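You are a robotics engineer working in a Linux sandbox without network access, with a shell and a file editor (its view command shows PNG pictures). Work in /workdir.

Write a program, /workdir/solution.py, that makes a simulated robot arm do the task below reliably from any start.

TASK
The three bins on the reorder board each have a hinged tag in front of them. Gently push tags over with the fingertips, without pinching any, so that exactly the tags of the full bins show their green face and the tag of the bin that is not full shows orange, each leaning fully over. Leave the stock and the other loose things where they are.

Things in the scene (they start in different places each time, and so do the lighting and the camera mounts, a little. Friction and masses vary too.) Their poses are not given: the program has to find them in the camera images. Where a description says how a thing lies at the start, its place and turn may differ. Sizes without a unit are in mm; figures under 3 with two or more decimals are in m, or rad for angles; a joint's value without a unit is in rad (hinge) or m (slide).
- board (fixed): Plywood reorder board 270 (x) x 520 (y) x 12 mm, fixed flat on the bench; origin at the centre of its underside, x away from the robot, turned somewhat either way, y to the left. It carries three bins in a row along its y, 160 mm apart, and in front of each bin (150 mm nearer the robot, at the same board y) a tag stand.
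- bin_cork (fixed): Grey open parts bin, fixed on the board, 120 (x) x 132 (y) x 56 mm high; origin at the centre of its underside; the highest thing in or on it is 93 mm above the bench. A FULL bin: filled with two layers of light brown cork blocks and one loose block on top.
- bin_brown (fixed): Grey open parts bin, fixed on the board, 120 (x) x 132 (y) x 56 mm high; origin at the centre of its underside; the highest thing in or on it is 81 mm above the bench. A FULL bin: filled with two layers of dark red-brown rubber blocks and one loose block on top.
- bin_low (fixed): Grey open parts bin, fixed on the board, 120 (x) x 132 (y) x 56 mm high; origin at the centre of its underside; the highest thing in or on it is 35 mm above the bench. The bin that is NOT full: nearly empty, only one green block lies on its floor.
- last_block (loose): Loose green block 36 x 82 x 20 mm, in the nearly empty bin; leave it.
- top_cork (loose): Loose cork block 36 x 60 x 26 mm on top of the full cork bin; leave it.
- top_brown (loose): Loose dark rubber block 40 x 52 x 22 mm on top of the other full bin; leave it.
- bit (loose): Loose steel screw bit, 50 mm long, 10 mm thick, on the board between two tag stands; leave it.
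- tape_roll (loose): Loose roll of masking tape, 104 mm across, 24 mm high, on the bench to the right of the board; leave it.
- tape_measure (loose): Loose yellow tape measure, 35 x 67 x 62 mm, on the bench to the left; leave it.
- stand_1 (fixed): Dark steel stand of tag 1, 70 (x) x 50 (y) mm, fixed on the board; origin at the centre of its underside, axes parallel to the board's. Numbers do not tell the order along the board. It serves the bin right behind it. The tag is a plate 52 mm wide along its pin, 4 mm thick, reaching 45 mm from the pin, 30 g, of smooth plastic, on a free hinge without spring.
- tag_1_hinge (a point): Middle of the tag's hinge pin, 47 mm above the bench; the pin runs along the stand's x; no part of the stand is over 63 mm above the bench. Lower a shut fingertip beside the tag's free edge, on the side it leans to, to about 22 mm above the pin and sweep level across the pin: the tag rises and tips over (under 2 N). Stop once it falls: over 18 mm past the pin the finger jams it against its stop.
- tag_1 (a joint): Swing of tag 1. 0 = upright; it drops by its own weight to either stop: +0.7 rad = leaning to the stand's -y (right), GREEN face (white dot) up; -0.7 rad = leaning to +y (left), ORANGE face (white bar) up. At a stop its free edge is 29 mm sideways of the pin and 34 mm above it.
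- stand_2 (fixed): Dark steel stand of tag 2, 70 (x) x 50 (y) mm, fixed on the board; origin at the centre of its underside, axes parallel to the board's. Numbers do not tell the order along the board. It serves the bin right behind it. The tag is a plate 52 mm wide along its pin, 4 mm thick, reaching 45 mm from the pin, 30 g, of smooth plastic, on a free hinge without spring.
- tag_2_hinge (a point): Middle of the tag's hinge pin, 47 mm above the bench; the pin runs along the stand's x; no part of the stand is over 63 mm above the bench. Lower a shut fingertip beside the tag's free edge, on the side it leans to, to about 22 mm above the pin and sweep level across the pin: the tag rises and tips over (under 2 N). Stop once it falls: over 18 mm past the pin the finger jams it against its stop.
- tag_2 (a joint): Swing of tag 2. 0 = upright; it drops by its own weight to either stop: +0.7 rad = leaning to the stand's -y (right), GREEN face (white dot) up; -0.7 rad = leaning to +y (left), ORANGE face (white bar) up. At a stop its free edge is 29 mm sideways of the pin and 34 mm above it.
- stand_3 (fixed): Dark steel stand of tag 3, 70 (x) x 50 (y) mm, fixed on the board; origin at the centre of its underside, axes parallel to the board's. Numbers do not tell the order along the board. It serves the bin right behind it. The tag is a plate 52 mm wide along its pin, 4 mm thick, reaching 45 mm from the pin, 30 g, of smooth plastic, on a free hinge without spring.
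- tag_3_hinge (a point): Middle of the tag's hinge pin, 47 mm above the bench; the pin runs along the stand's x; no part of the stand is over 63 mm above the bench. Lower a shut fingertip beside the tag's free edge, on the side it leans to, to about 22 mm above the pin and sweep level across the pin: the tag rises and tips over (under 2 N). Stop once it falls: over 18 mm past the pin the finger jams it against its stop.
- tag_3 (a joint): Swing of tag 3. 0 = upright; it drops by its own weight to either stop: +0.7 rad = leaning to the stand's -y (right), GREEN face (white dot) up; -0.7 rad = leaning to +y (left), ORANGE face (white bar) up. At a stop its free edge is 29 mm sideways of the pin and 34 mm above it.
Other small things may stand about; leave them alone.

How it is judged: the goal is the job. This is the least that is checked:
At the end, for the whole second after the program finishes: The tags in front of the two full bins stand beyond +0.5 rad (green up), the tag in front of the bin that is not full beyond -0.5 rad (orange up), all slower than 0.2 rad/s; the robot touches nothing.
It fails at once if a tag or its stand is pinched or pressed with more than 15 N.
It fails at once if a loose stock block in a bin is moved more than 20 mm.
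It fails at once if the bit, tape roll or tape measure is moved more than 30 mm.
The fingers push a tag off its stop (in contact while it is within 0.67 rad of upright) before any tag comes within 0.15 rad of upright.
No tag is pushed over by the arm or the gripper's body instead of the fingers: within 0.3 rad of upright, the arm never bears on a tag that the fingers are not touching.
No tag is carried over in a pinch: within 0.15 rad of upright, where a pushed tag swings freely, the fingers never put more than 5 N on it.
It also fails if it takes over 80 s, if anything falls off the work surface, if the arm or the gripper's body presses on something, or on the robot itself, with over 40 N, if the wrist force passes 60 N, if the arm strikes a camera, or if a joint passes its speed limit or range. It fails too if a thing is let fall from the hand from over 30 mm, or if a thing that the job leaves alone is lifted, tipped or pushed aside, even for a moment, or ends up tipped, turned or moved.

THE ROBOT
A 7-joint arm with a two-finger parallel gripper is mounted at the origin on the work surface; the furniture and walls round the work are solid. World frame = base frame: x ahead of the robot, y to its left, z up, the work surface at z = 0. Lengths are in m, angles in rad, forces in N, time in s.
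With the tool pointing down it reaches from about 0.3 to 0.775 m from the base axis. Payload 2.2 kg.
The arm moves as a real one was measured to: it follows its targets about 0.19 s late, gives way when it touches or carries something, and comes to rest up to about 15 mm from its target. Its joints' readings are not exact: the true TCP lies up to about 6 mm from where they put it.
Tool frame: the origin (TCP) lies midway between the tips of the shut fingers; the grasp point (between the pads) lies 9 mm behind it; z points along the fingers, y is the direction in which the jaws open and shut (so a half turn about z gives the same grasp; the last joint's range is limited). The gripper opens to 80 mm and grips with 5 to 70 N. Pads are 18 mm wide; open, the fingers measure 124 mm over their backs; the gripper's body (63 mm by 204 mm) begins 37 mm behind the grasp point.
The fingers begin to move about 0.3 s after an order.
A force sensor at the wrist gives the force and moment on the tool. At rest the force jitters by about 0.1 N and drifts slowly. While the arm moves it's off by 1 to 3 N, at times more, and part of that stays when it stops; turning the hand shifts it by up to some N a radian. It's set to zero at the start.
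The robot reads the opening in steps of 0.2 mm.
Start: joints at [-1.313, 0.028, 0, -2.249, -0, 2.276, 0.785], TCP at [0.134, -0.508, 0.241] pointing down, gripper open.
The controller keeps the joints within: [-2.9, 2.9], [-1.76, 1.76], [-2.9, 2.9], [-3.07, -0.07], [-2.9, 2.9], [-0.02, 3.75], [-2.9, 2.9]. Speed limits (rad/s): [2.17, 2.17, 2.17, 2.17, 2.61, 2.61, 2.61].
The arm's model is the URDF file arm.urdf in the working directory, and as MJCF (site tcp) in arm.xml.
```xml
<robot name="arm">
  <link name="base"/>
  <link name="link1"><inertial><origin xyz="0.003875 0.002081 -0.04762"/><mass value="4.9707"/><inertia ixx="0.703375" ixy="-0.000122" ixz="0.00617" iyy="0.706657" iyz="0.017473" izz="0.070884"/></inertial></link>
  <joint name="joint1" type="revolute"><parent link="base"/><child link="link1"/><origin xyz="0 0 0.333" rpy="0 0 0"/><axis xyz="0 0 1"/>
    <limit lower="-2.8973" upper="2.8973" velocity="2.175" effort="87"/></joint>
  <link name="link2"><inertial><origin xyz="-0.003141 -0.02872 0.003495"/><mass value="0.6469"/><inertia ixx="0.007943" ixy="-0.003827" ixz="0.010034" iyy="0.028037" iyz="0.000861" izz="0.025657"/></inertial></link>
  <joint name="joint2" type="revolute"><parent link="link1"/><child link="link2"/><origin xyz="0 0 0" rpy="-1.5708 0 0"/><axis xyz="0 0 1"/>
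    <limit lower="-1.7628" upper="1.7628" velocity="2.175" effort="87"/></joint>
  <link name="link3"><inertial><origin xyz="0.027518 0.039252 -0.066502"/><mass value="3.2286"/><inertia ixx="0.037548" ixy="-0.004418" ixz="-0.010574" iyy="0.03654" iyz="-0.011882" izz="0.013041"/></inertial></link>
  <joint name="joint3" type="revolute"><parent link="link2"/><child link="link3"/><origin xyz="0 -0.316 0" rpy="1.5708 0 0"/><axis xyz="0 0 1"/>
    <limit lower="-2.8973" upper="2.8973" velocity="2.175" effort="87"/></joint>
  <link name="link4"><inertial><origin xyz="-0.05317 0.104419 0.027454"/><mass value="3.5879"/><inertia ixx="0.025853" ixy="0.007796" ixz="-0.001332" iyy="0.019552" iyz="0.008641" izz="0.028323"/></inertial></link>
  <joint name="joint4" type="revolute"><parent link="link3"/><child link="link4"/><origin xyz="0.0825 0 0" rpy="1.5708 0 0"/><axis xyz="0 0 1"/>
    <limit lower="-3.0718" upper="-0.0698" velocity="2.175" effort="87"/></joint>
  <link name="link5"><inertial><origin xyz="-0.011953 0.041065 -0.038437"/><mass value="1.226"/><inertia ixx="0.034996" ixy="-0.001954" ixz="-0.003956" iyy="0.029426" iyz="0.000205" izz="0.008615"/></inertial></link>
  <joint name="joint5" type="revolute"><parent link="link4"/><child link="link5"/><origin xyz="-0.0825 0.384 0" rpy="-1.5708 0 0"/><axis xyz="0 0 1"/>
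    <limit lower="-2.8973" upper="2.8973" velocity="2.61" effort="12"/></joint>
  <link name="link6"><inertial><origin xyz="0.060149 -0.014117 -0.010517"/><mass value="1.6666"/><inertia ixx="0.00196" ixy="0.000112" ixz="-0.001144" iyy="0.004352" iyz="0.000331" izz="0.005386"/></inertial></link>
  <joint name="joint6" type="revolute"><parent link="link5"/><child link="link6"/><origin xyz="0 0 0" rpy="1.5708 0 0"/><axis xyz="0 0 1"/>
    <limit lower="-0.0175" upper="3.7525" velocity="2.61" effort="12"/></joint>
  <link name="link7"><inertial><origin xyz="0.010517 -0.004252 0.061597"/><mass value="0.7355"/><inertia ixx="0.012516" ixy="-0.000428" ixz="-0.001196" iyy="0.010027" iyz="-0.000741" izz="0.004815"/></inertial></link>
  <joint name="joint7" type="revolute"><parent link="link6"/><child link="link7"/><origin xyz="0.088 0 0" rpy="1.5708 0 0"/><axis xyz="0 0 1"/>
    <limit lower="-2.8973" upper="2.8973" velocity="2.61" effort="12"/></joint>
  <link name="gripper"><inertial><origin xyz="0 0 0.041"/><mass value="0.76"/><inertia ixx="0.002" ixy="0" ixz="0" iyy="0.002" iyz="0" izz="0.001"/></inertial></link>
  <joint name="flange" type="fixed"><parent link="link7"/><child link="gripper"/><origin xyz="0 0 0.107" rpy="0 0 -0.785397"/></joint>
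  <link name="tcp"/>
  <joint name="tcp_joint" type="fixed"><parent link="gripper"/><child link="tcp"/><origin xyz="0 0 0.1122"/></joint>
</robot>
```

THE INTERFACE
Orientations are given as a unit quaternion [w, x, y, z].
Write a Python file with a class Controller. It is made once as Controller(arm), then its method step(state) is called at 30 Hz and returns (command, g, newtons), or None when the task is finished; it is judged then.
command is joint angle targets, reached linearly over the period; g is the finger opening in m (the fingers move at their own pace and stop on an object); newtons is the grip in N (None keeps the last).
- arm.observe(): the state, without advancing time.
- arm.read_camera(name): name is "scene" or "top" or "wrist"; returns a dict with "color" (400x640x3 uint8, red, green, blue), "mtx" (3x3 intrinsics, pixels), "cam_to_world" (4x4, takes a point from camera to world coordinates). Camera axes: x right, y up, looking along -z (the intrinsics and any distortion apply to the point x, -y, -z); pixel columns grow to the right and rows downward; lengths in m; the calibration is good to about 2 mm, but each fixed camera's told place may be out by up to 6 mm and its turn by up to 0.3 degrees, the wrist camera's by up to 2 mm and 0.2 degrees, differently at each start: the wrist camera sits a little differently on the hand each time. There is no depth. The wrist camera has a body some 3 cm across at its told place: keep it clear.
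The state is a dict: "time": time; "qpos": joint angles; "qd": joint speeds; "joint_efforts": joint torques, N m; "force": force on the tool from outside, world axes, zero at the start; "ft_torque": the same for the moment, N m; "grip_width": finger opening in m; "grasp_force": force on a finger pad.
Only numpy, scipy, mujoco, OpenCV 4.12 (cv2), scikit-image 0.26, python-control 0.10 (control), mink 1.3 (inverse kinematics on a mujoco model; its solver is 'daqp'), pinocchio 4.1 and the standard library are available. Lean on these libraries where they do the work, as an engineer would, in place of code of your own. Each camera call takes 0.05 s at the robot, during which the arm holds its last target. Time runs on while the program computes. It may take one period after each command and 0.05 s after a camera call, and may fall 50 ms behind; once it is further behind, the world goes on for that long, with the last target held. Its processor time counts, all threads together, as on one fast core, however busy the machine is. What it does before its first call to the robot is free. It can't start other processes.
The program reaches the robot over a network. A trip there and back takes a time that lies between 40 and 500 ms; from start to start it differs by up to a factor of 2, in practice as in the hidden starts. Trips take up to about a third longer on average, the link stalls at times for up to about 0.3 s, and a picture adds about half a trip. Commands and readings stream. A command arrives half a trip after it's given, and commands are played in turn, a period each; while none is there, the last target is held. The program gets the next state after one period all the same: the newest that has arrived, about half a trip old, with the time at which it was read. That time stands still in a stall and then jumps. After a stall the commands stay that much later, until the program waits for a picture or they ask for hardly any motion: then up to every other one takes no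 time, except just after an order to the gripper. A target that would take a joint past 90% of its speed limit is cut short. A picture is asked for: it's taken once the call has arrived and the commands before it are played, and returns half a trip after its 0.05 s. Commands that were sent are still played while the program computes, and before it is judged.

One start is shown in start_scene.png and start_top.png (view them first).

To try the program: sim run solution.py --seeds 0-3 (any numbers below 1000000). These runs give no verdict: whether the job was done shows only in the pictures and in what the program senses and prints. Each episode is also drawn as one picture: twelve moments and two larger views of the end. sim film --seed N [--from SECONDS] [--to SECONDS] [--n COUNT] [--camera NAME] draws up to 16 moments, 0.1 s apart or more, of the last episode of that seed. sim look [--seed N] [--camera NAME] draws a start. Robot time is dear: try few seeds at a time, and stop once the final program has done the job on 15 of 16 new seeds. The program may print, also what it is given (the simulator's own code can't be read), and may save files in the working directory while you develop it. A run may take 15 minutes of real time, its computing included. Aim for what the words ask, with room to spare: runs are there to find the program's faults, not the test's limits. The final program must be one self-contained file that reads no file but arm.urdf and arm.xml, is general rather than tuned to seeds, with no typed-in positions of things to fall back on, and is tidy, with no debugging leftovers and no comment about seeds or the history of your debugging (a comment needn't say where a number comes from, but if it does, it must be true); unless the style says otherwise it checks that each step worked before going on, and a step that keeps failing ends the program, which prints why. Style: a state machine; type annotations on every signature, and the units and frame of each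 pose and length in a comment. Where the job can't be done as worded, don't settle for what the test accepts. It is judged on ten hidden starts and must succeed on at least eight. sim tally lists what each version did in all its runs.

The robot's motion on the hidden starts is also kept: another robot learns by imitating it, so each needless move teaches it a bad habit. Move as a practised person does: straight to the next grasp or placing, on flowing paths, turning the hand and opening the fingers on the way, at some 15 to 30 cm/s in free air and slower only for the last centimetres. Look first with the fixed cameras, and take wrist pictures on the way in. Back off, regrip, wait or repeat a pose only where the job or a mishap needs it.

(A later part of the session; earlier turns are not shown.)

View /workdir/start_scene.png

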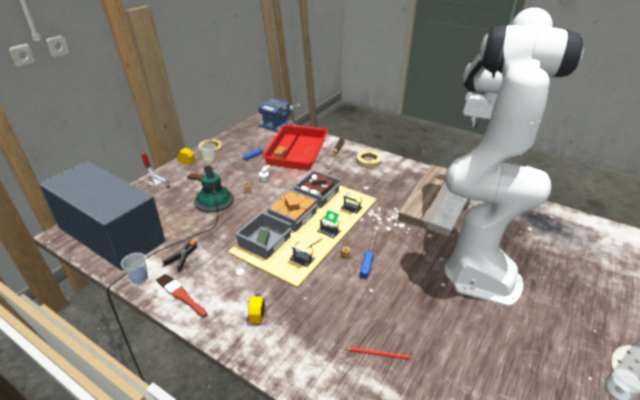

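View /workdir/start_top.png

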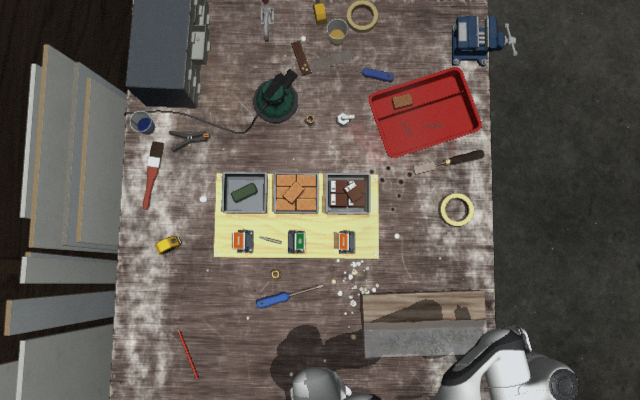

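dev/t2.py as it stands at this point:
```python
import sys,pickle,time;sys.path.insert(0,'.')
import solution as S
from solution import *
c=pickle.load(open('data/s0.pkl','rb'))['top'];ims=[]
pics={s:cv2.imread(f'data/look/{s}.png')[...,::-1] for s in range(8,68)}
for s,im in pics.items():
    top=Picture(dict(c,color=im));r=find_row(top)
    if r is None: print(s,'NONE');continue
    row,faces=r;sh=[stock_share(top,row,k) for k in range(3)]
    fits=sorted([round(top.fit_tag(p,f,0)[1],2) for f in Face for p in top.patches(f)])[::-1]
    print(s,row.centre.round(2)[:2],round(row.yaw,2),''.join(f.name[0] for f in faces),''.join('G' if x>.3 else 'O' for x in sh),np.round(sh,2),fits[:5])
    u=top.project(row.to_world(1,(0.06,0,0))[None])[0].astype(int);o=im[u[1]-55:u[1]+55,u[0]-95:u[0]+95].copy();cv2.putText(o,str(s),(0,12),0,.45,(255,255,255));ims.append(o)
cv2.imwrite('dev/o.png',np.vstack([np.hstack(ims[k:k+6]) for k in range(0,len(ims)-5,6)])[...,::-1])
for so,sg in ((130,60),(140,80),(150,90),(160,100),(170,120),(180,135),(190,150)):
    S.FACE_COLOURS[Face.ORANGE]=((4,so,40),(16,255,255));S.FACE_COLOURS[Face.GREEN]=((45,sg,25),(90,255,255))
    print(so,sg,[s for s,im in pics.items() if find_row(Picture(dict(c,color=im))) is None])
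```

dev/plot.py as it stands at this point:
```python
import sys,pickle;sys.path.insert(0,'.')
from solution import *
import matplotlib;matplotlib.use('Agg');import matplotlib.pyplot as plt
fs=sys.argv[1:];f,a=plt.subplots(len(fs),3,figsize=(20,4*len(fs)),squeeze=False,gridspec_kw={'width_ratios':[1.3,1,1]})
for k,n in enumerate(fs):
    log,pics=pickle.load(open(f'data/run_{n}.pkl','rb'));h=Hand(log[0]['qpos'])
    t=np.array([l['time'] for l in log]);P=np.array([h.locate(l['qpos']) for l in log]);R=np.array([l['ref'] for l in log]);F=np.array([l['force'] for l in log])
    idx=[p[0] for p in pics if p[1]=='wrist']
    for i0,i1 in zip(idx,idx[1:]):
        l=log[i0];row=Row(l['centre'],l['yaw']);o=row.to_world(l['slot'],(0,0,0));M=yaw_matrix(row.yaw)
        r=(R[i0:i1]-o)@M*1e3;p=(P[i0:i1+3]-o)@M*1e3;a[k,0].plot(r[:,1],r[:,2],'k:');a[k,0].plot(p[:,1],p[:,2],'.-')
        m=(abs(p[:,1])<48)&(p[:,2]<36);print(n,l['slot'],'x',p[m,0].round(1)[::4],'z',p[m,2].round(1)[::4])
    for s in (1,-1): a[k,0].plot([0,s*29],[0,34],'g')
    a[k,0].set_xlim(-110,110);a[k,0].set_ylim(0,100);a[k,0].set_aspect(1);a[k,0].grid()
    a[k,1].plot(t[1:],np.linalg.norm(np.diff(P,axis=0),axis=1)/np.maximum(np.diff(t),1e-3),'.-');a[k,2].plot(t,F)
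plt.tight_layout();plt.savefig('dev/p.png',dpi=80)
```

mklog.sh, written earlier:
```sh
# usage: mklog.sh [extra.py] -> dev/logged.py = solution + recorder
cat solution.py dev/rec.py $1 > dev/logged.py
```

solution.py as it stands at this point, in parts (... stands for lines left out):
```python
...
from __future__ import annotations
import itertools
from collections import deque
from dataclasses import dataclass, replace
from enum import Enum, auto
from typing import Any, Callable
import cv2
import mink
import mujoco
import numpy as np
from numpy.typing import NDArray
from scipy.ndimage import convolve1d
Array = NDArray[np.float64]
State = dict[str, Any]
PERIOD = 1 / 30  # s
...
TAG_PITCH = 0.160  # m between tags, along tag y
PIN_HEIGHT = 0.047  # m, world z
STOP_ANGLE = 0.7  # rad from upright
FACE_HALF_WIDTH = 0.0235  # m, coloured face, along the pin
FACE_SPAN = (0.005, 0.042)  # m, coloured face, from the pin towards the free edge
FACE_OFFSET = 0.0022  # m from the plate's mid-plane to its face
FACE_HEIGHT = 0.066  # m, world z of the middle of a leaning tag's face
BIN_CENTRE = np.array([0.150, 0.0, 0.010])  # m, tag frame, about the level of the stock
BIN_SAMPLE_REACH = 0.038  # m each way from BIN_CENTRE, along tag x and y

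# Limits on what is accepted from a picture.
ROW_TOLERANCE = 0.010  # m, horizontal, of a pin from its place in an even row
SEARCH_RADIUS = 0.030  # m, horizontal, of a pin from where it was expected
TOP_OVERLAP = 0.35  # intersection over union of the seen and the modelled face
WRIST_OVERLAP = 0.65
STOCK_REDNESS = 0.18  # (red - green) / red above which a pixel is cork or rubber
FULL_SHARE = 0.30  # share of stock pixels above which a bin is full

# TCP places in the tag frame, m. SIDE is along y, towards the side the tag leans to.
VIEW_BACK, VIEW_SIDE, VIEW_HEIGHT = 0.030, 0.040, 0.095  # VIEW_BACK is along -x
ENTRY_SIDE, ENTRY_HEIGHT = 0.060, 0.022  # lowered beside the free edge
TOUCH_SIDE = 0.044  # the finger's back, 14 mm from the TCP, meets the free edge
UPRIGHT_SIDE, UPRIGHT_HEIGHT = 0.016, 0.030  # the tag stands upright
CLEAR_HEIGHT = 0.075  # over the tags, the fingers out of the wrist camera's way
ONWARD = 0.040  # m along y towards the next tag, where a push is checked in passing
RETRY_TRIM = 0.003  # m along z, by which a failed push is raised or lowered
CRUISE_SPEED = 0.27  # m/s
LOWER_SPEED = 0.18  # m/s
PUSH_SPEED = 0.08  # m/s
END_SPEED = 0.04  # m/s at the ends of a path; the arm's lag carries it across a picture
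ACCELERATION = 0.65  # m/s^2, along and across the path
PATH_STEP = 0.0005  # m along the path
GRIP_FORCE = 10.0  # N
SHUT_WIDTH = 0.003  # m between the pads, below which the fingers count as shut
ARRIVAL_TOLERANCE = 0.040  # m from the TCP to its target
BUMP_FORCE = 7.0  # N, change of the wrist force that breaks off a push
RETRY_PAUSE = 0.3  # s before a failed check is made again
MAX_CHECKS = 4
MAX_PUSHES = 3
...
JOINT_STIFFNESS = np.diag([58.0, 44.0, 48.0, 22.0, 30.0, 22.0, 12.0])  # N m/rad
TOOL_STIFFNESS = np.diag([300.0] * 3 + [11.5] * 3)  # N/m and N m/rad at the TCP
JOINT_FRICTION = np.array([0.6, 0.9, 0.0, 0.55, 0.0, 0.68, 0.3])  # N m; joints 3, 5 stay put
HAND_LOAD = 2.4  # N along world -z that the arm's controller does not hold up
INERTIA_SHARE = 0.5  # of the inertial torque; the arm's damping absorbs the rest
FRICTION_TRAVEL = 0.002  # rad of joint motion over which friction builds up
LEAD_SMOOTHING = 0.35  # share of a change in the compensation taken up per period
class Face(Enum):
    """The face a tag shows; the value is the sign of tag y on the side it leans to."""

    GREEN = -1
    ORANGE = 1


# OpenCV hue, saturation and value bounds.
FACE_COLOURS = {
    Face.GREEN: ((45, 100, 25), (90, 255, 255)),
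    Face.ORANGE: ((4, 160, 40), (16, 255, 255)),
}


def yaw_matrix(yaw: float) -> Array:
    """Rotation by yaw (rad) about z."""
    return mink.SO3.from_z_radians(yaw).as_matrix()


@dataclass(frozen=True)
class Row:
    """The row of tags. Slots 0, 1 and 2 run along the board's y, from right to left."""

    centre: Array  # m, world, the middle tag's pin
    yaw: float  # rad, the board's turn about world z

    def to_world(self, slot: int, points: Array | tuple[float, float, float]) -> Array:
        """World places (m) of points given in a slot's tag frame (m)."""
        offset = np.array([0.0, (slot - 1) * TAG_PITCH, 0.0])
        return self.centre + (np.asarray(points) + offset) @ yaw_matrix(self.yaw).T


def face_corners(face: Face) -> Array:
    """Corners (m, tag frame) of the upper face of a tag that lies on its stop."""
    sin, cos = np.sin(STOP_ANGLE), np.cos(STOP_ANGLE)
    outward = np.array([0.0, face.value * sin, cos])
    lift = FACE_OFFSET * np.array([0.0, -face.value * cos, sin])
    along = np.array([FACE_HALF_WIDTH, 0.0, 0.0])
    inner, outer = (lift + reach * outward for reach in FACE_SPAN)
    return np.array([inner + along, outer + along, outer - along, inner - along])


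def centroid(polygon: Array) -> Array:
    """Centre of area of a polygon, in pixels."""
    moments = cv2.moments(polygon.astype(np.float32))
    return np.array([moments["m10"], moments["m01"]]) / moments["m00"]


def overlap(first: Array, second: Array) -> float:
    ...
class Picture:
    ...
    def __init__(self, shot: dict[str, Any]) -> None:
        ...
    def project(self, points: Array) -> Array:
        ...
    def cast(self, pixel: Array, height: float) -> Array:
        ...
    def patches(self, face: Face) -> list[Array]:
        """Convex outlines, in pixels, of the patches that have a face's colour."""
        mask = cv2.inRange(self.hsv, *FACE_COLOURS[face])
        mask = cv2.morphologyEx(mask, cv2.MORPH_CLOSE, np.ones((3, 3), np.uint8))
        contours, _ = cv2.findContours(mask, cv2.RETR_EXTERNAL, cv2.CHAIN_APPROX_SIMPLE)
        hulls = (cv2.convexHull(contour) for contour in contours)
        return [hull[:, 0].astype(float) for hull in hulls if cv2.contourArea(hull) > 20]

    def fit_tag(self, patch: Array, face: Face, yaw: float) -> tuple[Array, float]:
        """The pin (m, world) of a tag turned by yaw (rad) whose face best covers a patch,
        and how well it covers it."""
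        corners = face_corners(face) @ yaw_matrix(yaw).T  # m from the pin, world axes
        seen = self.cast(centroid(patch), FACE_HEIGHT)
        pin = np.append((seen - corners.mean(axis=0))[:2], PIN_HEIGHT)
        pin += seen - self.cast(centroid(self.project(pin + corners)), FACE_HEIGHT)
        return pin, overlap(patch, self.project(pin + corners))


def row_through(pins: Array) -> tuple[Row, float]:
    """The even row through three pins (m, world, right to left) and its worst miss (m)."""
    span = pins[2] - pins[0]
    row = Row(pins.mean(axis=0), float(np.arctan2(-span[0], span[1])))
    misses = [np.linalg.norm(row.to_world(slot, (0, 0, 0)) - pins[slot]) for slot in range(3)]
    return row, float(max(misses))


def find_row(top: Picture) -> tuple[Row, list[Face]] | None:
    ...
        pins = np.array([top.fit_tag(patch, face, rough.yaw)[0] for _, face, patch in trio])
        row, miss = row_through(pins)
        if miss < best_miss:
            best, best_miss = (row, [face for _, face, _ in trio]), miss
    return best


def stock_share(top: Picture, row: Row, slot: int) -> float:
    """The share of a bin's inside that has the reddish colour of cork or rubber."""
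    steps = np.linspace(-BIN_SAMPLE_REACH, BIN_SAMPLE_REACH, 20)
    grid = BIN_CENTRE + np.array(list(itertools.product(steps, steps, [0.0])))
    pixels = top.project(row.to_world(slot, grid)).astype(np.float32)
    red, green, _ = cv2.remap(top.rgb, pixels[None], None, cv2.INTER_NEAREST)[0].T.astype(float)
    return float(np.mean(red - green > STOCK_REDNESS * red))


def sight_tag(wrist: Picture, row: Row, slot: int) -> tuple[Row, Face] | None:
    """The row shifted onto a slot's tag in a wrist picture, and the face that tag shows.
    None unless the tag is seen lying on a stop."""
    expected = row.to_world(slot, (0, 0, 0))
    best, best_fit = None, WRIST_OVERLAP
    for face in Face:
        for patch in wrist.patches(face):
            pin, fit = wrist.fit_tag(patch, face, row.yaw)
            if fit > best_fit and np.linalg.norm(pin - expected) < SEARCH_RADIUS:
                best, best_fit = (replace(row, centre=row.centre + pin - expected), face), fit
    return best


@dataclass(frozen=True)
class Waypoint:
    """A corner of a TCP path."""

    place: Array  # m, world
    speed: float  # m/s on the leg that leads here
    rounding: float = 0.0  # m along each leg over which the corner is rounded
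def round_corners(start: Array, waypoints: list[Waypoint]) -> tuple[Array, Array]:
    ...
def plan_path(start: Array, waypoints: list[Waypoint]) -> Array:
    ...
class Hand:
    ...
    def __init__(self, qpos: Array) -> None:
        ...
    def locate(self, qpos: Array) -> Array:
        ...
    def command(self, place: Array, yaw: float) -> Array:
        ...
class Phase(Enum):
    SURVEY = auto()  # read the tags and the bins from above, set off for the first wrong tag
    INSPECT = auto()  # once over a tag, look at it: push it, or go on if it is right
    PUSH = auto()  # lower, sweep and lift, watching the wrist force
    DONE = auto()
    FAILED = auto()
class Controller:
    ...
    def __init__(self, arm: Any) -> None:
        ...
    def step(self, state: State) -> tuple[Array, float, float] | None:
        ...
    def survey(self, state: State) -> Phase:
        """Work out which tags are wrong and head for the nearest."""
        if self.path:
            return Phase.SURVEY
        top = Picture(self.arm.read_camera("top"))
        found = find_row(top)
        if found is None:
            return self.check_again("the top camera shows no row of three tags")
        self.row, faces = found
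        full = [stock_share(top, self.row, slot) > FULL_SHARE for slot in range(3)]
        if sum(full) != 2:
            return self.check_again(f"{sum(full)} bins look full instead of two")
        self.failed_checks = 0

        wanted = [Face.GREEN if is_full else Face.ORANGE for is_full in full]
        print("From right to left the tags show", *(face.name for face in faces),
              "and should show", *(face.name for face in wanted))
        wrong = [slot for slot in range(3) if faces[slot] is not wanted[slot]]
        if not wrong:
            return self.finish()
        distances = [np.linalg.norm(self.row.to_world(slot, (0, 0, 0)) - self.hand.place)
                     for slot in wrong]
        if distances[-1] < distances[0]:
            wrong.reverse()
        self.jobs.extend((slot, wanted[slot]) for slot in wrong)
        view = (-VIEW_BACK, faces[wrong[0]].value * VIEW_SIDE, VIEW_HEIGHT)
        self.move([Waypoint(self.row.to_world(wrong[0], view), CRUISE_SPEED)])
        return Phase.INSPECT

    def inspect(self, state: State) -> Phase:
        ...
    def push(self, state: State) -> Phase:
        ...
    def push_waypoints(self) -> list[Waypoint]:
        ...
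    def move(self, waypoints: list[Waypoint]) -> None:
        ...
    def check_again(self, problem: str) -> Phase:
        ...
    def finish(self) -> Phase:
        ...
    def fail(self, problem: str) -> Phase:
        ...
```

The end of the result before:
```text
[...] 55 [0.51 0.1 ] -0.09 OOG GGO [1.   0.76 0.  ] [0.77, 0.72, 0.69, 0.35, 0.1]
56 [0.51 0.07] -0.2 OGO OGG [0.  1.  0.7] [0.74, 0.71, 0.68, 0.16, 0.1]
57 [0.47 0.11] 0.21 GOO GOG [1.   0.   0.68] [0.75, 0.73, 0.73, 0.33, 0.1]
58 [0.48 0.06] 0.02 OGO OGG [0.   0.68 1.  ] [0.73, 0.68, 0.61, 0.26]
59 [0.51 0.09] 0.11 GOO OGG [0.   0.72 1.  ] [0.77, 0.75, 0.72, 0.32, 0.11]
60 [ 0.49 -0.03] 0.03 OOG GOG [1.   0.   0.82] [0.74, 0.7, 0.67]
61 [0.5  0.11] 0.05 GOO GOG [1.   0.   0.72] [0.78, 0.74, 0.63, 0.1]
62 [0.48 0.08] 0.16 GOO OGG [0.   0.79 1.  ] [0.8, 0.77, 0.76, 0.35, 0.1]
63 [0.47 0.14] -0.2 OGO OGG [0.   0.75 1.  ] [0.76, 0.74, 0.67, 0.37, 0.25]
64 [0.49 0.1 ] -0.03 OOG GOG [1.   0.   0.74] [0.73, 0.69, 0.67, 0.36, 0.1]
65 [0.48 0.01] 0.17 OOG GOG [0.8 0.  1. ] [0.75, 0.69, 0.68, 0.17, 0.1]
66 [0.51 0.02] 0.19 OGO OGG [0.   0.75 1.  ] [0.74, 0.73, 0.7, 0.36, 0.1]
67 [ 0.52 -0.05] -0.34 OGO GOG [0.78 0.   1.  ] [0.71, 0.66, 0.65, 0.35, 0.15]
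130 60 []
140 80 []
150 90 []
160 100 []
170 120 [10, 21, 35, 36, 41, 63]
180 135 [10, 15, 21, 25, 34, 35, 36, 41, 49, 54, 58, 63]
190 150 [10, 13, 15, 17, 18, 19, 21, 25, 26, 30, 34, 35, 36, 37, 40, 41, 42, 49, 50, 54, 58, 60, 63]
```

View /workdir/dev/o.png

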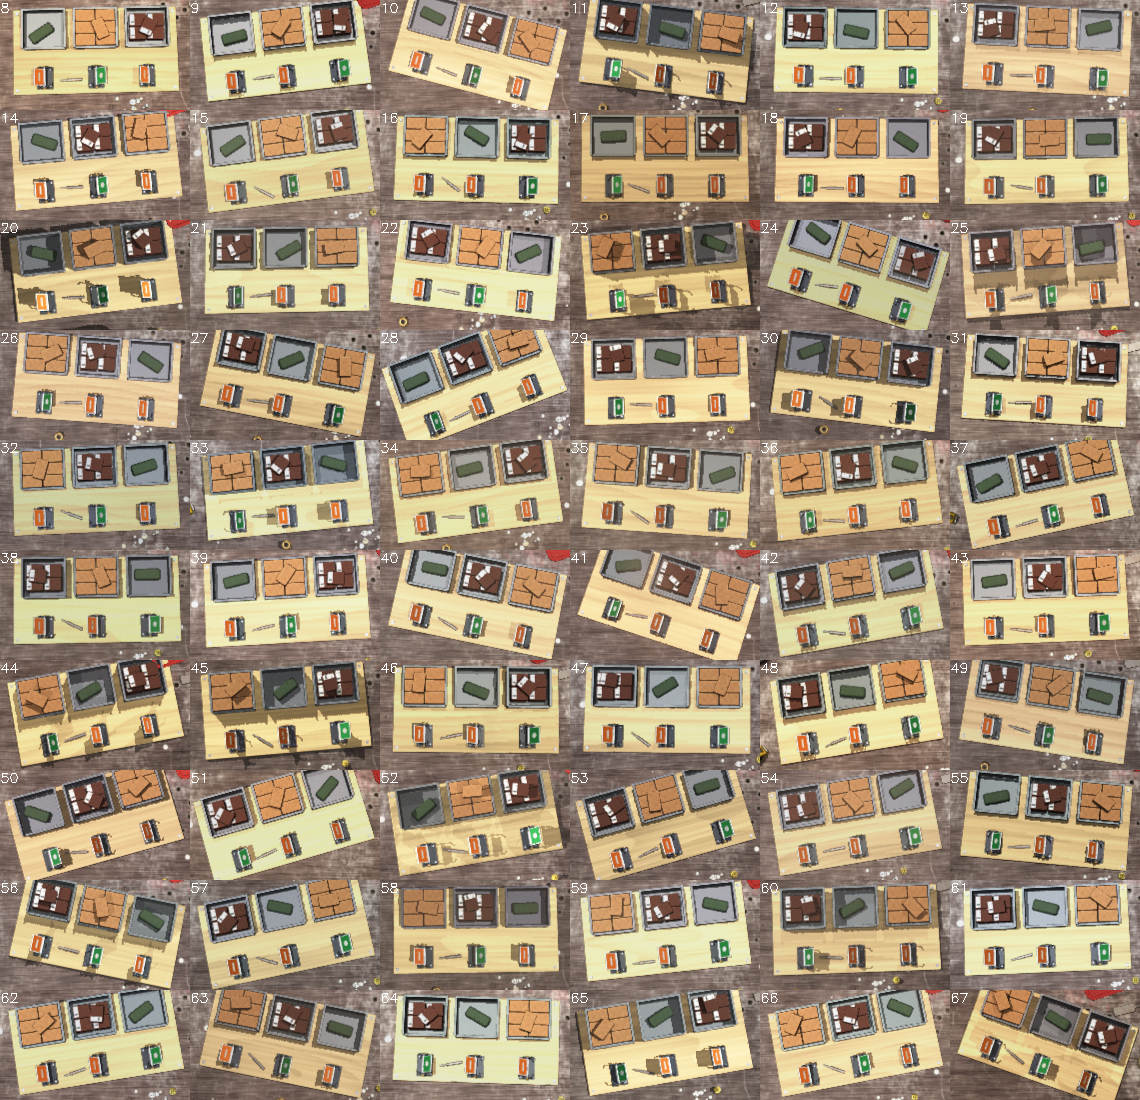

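```bash
cd /workdir; cat > dev/t3.py <<'E'
import sys,pickle,time;sys.path.insert(0,'.')
from solution import *
c=pickle.load(open('data/s0.pkl','rb'))['top'];V={f:[] for f in Face}
for s in range(8,68):
    top=Picture(dict(c,color=cv2.imread(f'data/look/{s}.png')[...,::-1]));row,faces=find_row(top)
    for k,f in enumerate(faces):
        m=np.zeros((400,640),np.uint8);cv2.fillConvexPoly(m,top.project(row.to_world(k,face_corners(f))).round().astype(np.int32),1)
        h=top.hsv[m>0];h=h[h[:,1]>np.percentile(h[:,1],60)];V[f].append((*np.median(h,0),s))
for f in Face:
    v=np.array(V[f]).astype(int)
    for j in range(3): o=v[v[:,j].argsort()];print(f,'hsv'[j],o[:3].tolist(),o[-3:].tolist())
E
python dev/t3.py
```

```text
Face.GREEN h [[57, 117, 121, 10], [57, 122, 112, 58], [58, 123, 89, 63]] [[68, 178, 103, 28], [68, 175, 136, 61], [68, 171, 90, 65]]
Face.GREEN s [[59, 111, 101, 21], [57, 117, 121, 10], [60, 121, 128, 35]] [[66, 178, 102, 55], [66, 179, 92, 27], [68, 180, 116, 32]]
Face.GREEN v [[65, 145, 66, 30], [68, 170, 72, 20], [58, 123, 89, 63]] [[66, 172, 166, 23], [67, 172, 171, 11], [67, 168, 202, 52]]
Face.ORANGE h [[9, 212, 123, 23], [10, 209, 133, 11], [10, 193, 216, 15]] [[13, 198, 246, 65], [15, 192, 251, 20], [15, 193, 251, 20]]
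Face.ORANGE s [[11, 177, 181, 41], [10, 184, 171, 35], [10, 184, 170, 35]] [[10, 214, 129, 45], [10, 214, 126, 67], [11, 214, 166, 67]]
Face.ORANGE v [[9, 212, 123, 23], [10, 214, 123, 23], [10, 214, 126, 67]] [[13, 198, 246, 65], [15, 192, 251, 20], [15, 193, 251, 20]]
```

```bash
cd /workdir; python - <<'E'
s=open('solution.py').read()
def rep(a,b):
    global s
    assert s.count(a)==1,a
    s=s.replace(a,b)
rep('''# OpenCV hue, saturation and value bounds.
FACE_COLOURS = {
    Face.GREEN: ((45, 100, 25), (90, 255, 255)),
    Face.ORANGE: ((4, 160, 40), (16, 255, 255)),
}''','''# Lower and upper bounds on OpenCV hue, saturation and value: for dull and for vivid pictures.
FACE_COLOURS = {
    Face.GREEN: [((42, 65, 20), (90, 255, 255)), ((42, 105, 20), (90, 255, 255))],
    Face.ORANGE: [((3, 130, 30), (17, 255, 255)), ((3, 165, 30), (22, 255, 255))],
}''')
rep('''        mask = cv2.inRange(self.hsv, *FACE_COLOURS[face])
        mask = cv2.morphologyEx(mask, cv2.MORPH_CLOSE, np.ones((3, 3), np.uint8))
        contours, _ = cv2.findContours(mask, cv2.RETR_EXTERNAL, cv2.CHAIN_APPROX_SIMPLE)
''','''        contours = []
        for bounds in FACE_COLOURS[face]:
            mask = cv2.inRange(self.hsv, *bounds)
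            mask = cv2.morphologyEx(mask, cv2.MORPH_CLOSE, np.ones((3, 3), np.uint8))
            contours += cv2.findContours(mask, cv2.RETR_LIST, cv2.CHAIN_APPROX_SIMPLE)[0]
''')
rep('''    def fit_tag(self, patch: Array, face: Face, yaw: float) -> tuple[Array, float]:
        """The pin (m, world) of a tag turned by yaw (rad) whose face best covers a patch,
        and how well it covers it."""
        corners = face_corners(face) @ yaw_matrix(yaw).T  # m from the pin, world axes
        seen = self.cast(centroid(patch), FACE_HEIGHT)
        pin = np.append((seen - corners.mean(axis=0))[:2], PIN_HEIGHT)
        pin += seen - self.cast(centroid(self.project(pin + corners)), FACE_HEIGHT)
        return pin, overlap(patch, self.project(pin + corners))
''','''    def tags(self, yaw: float, least_fit: float) -> list[Sighting]:
        """The tags, turned by yaw (rad) about world z, that are seen lying on a stop."""
        candidates = []
        for face in Face:
            corners = face_corners(face) @ yaw_matrix(yaw).T  # m from the pin, world axes
            for patch in self.patches(face):
                seen = self.cast(centroid(patch), FACE_HEIGHT)
                pin = np.append((seen - corners.mean(axis=0))[:2], PIN_HEIGHT)
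                pin += seen - self.cast(centroid(self.project(pin + corners)), FACE_HEIGHT)
                candidates.append(Sighting(pin, face, overlap(patch, self.project(pin + corners))))
        tags: list[Sighting] = []
        for tag in sorted(candidates, key=lambda tag: -tag.fit):
            if tag.fit > least_fit and not any(tag.is_near(better.pin) for better in tags):
                tags.append(tag)
        return tags
''')
a=s.index("def row_through");b=s.index("def stock_share")
s=s[:a]+'''def row_through(trio: tuple[Sighting, ...]) -> tuple[Row, float]:
    """The even row through three tags, given right to left, and its worst miss (m)."""
    pins = np.array([tag.pin for tag in trio])  # m, world
    span = pins[2] - pins[0]
    row = Row(pins.mean(axis=0), float(np.arctan2(-span[0], span[1])))
    return row, max(float(np.linalg.norm(row.pin(slot) - pins[slot])) for slot in range(3))


def find_row(top: Picture) -> tuple[Row, list[Face]] | None:
    """The row of tags in a top picture and the face in each slot. A first pass finds the
    board's turn, so that the second can fit the faces as they lie."""
    yaw = 0.0
    for tolerance in (2 * ROW_TOLERANCE, ROW_TOLERANCE):
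        tags = sorted(top.tags(yaw, TOP_OVERLAP), key=lambda tag: tag.pin[1])
        if len(tags) < 3:
            return None
        trio = min(itertools.combinations(tags, 3), key=lambda trio: row_through(trio)[1])
        row, miss = row_through(trio)
        if miss > tolerance:
            return None
        yaw = row.yaw
    return row, [tag.face for tag in trio]


'''+s[b:]
a=s.index("    expected = row.to_world(slot, (0, 0, 0))");b=s.index("@dataclass(frozen=True)\nclass Waypoint")
s=s[:a]+'''    for tag in wrist.tags(row.yaw, WRIST_OVERLAP):
        if tag.is_near(row.pin(slot)):
            return replace(row, centre=row.centre + tag.pin - row.pin(slot)), tag.face
    return None


'''+s[b:]
rep('''@ yaw_matrix(self.yaw).T

''','''@ yaw_matrix(self.yaw).T

    def pin(self, slot: int) -> Array:
        """The middle of a slot's pin (m, world)."""
        return self.to_world(slot, (0.0, 0.0, 0.0))


@dataclass(frozen=True)
class Sighting:
    """A tag as seen in a picture."""

    pin: Array  # m, world
    face: Face
    fit: float  # overlap of the seen and the modelled face

    def is_near(self, pin: Array) -> bool:
        """Whether this can be the tag expected at pin (m, world)."""
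        return bool(np.linalg.norm(self.pin - pin) < SEARCH_RADIUS)

''')
rep('''        distances = [np.linalg.norm(self.row.to_world(slot, (0, 0, 0)) - self.hand.place)
                     for slot in wrong]
''','''        distances = [np.linalg.norm(self.row.pin(slot) - self.hand.place) for slot in wrong]
''')
rep("TOP_OVERLAP = 0.35","TOP_OVERLAP = 0.40")
rep("WRIST_OVERLAP = 0.65","WRIST_OVERLAP = 0.70")
open('solution.py','w').write(s)
E
cat > dev/t2.py <<'E'
import sys,pickle,time;sys.path.insert(0,'.')
from solution import *
c=pickle.load(open('data/s0.pkl','rb'))['top']
pics={s:cv2.imread(f'data/look/{s}.png')[...,::-1] for s in range(8,68)}
def run(im):
    top=Picture(dict(c,color=im));r=find_row(top)
    if r is None: return None
    return r[0],r[1],[stock_share(top,r[0],k)>FULL_SHARE for k in range(3)],min(t.fit for t in top.tags(r[0].yaw,.1) if any(t.is_near(r[0].pin(k)) for k in range(3)))
t=time.time();base={s:run(im) for s,im in pics.items()};print((time.time()-t)/60,min(b[3] for b in base.values()),{sum(b[2]) for b in base.values()})
u8=lambda x:np.clip(x,0,255).astype(np.uint8)
for n,f in dict(dark=lambda i:u8(i*.6),bright=lambda i:u8(i*1.3),haze=lambda i:u8(i*.9+18),blur=lambda i:cv2.GaussianBlur(np.ascontiguousarray(i),(0,0),.8),warm=lambda i:u8(i*[1.06,1,.9]),cool=lambda i:u8(i*[.92,1,1.08])).items():
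    R={s:run(f(im)) for s,im in pics.items()}
    print(n,[s for s in R if R[s] is None or R[s][1:3]!=base[s][1:3]],max(np.linalg.norm(R[s][0].centre-base[s][0].centre) for s in R if R[s]),max(abs(R[s][0].yaw-base[s][0].yaw) for s in R if R[s]))
E
python dev/t2.py; sh dev/mklog.sh; for s in 13 28 67 52; do sim run dev/logged.py --seeds $s; done
```

```text
0.015017370382944742 0.7005267808552736 {2}
dark [] 0.0002937156614233136 0.002635689037434847
bright [] 0.0008209258665088951 0.003892181970414202
haze [] 0.0008070906626627747 0.006562727967705559
blur [] 0.0014165203447476374 0.00828601431764717
warm [] 0.002363891678231871 0.011639946043901256
cool [] 0.0011332873306514337 0.007324326466782136
seed 13: ran (11.74 s)
  peaks (forces smoothed over 0.04 s; joint_speed as a share of its limit): {'wrist_N': 1.22, 'joint_speed': 0.3}
  printed:
    From right to left the tags show GREEN ORANGE ORANGE and should show ORANGE GREEN GREEN
    The tag in slot 0 now shows ORANGE.
    The tag in slot 1 now shows GREEN.
    The tag in slot 2 now shows GREEN.
    Done: every tag shows the right face.
    /workdir/data/run_79504332.pkl
seed 13 drawn, picture: /workdir/pics/film_12_13.png
1 run
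seed 28: ran (11.8 s)
  peaks (forces smoothed over 0.04 s; joint_speed as a share of its limit): {'wrist_N': 1.4, 'joint_speed': 0.32}
  printed:
    From right to left the tags show ORANGE ORANGE GREEN and should show GREEN GREEN ORANGE
    The tag in slot 0 now shows GREEN.
    The tag in slot 1 now shows GREEN.
    The tag in slot 2 now shows ORANGE.
    Done: every tag shows the right face.
    /workdir/data/run_80120501.pkl
seed 28 drawn, picture: /workdir/pics/film_13_28.png
1 run
seed 67: ran (11.46 s)
  peaks (forces smoothed over 0.04 s; joint_speed as a share of its limit): {'wrist_N': 1.24, 'joint_speed': 0.27}
  printed:
    From right to left the tags show ORANGE GREEN ORANGE and should show GREEN ORANGE GREEN
    The tag in slot 0 now shows GREEN.
    The tag in slot 1 now shows ORANGE.
    The tag in slot 2 now shows GREEN.
    Done: every tag shows the right face.
    /workdir/data/run_68967060.pkl
seed 67 drawn, picture: /workdir/pics/film_14_67.png
1 run
seed 52: ran (6.82 s)
  peaks (forces smoothed over 0.04 s; joint_speed as a share of its limit): {'wrist_N': 1.15, 'joint_speed': 0.34}
  printed:
    From right to left the tags show GREEN ORANGE ORANGE and should show GREEN GREEN ORANGE
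    The tag in slot 1 now shows GREEN.
    Done: every tag shows the right face.
    /workdir/data/run_87888638.pkl
seed 52 drawn, picture: /workdir/pics/film_15_52.png
1 run
```

```bash
cd /workdir; python dev/plot.py 79504332 80120501 68967060 87888638; cat > dev/w.py <<'E'
import sys,pickle;sys.path.insert(0,'.')
from solution import *
np.set_printoptions(precision=1,suppress=True,linewidth=150)
rows=[]
for n in sys.argv[1:]:
    log,pics=pickle.load(open(f'data/run_{n}.pkl','rb'));ims=[];h=Hand(log[0]['qpos'])
    for i,name,c in pics:
        if name!='wrist':continue
        l=log[i-1];row=Row(l['centre'],l['yaw']);w=Picture(c);im=w.rgb.copy()
        for t in w.tags(row.yaw,.3):
            if t.is_near(row.pin(l['slot'])):
                M=yaw_matrix(row.yaw);print(n,l['slot'],t.face.name,round(t.fit,2),'shift',(t.pin-row.pin(l['slot']))@M*1e3,'cam',(w.origin-t.pin)@M*1e3,'lag',(h.locate(log[min(i,len(log)-1)]['qpos'])-l['ref'])*1e3)
                cv2.polylines(im,[w.project(t.pin+face_corners(t.face)@M.T).round().astype(np.int32)],True,(0,0,255))
        ims.append(im[80:400,130:530])
    rows.append(np.hstack((ims+[ims[0]*0]*4)[:4]))
cv2.imwrite('dev/o.png',np.vstack(rows)[...,::-1])
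E
python dev/w.py 79504332 80120501 68967060 87888638
```

View /workdir/dev/p.png

View /workdir/dev/o.png

```text
79504332 0 x [-1.5  1.1  2.9  3.5  3.7] z [21.4 22.8 25.1 27.  29.5]
79504332 1 x [-0.5  1.5  2.7  3.5  3.3  3.3] z [21.7 22.2 23.7 26.2 27.5 30.2]
79504332 2 x [0.1 2.4 3.4 3.5 3.3 4.3] z [21.3 21.5 23.6 25.7 28.  35.8]
80120501 0 x [0.4 1.8 2.4 2.  2.1] z [21.8 24.3 27.1 29.5 32.1]
80120501 1 x [-1.4 -0.   0.7  0.8  0.8] z [21.5 23.2 25.3 27.1 30.1]
80120501 2 x [-0.3  1.5  2.3  2.2  2.2] z [21.9 24.2 26.5 28.3 30.7]
68967060 0 x [-1.2  1.1  1.9  2.2  2.6] z [21.4 23.2 25.6 27.8 30.5]
68967060 1 x [-1.2  0.9  2.1  2.3  2.2  2.6] z [21.6 23.5 25.9 27.8 29.8 35.7]
68967060 2 x [-0.1  2.5  3.4  3.5  3.5] z [21.5 21.8 23.9 25.9 28.8]
87888638 1 x [-1.7 -0.2  1.   1.4  1.6] z [21.2 22.9 25.4 27.4 30. ]
79504332 0 GREEN 0.91 shift [-2.7 -6.4 -0. ] cam [ 42.5 -77.3 190.8] lag [-21.1 -27.1   8. ]
79504332 0 ORANGE 0.98 shift [0.5 1.8 0. ] cam [ 87.3  -1.8 163.5] lag [  3.3 -27.4  -5.7]
79504332 1 GREEN 0.97 shift [ 1.2 -0.3 -0. ] cam [ 85.4  -0.8 163.1] lag [  1.2 -35.1 -14.1]
79504332 2 GREEN 0.97 shift [0.1 1.1 0. ] cam [ 87.7 -21.7 144.8] lag [  4.6   2.6 -35.1]
80120501 0 ORANGE 0.97 shift [ 2.3 -8.4 -0. ] cam [ 30.9   8.  191.5] lag [-24.9 -38.    9.8]
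80120501 0 GREEN 0.96 shift [ 0.  -1.1  0. ] cam [ 88.5  -2.  163.1] lag [ 16.1 -30.   -8.6]
80120501 1 GREEN 0.96 shift [ 1.3  1.3 -0. ] cam [ 84.7  -3.3 163.1] lag [ 12.9 -29.8  -9.1]
80120501 2 ORANGE 0.75 shift [4.1 0.8 0. ] cam [ 82.7 -23.5 142.7] lag [  2.8  -0.1 -39.2]
68967060 0 ORANGE 0.93 shift [-3.7 -3.  -0. ] cam [ 45.7  -0.7 190.9] lag [-32.6 -32.7  10.8]
68967060 0 GREEN 0.94 shift [-1.1 -1.4  0. ] cam [ 88.8   0.6 163.9] lag [ -7.4 -34.8 -12.5]
68967060 1 ORANGE 0.96 shift [1.8 2.  0. ] cam [ 84.4  -1.7 163.7] lag [ -6.9 -29.8  -8. ]
68967060 2 GREEN 0.9 shift [-0.3 -0.1 -0. ] cam [ 88.1 -20.4 144.2] lag [  5.3   2.2 -40.4]
87888638 1 ORANGE 0.97 shift [ 2.5  5.5 -0. ] cam [ 33.9  -9.1 192.2] lag [-25.3 -41.3  10.2]
87888638 1 GREEN 0.96 shift [ 0.1 -0.9  0. ] cam [ 85.5 -21.8 143.3] lag [  1.4   2.4 -40.4]
```

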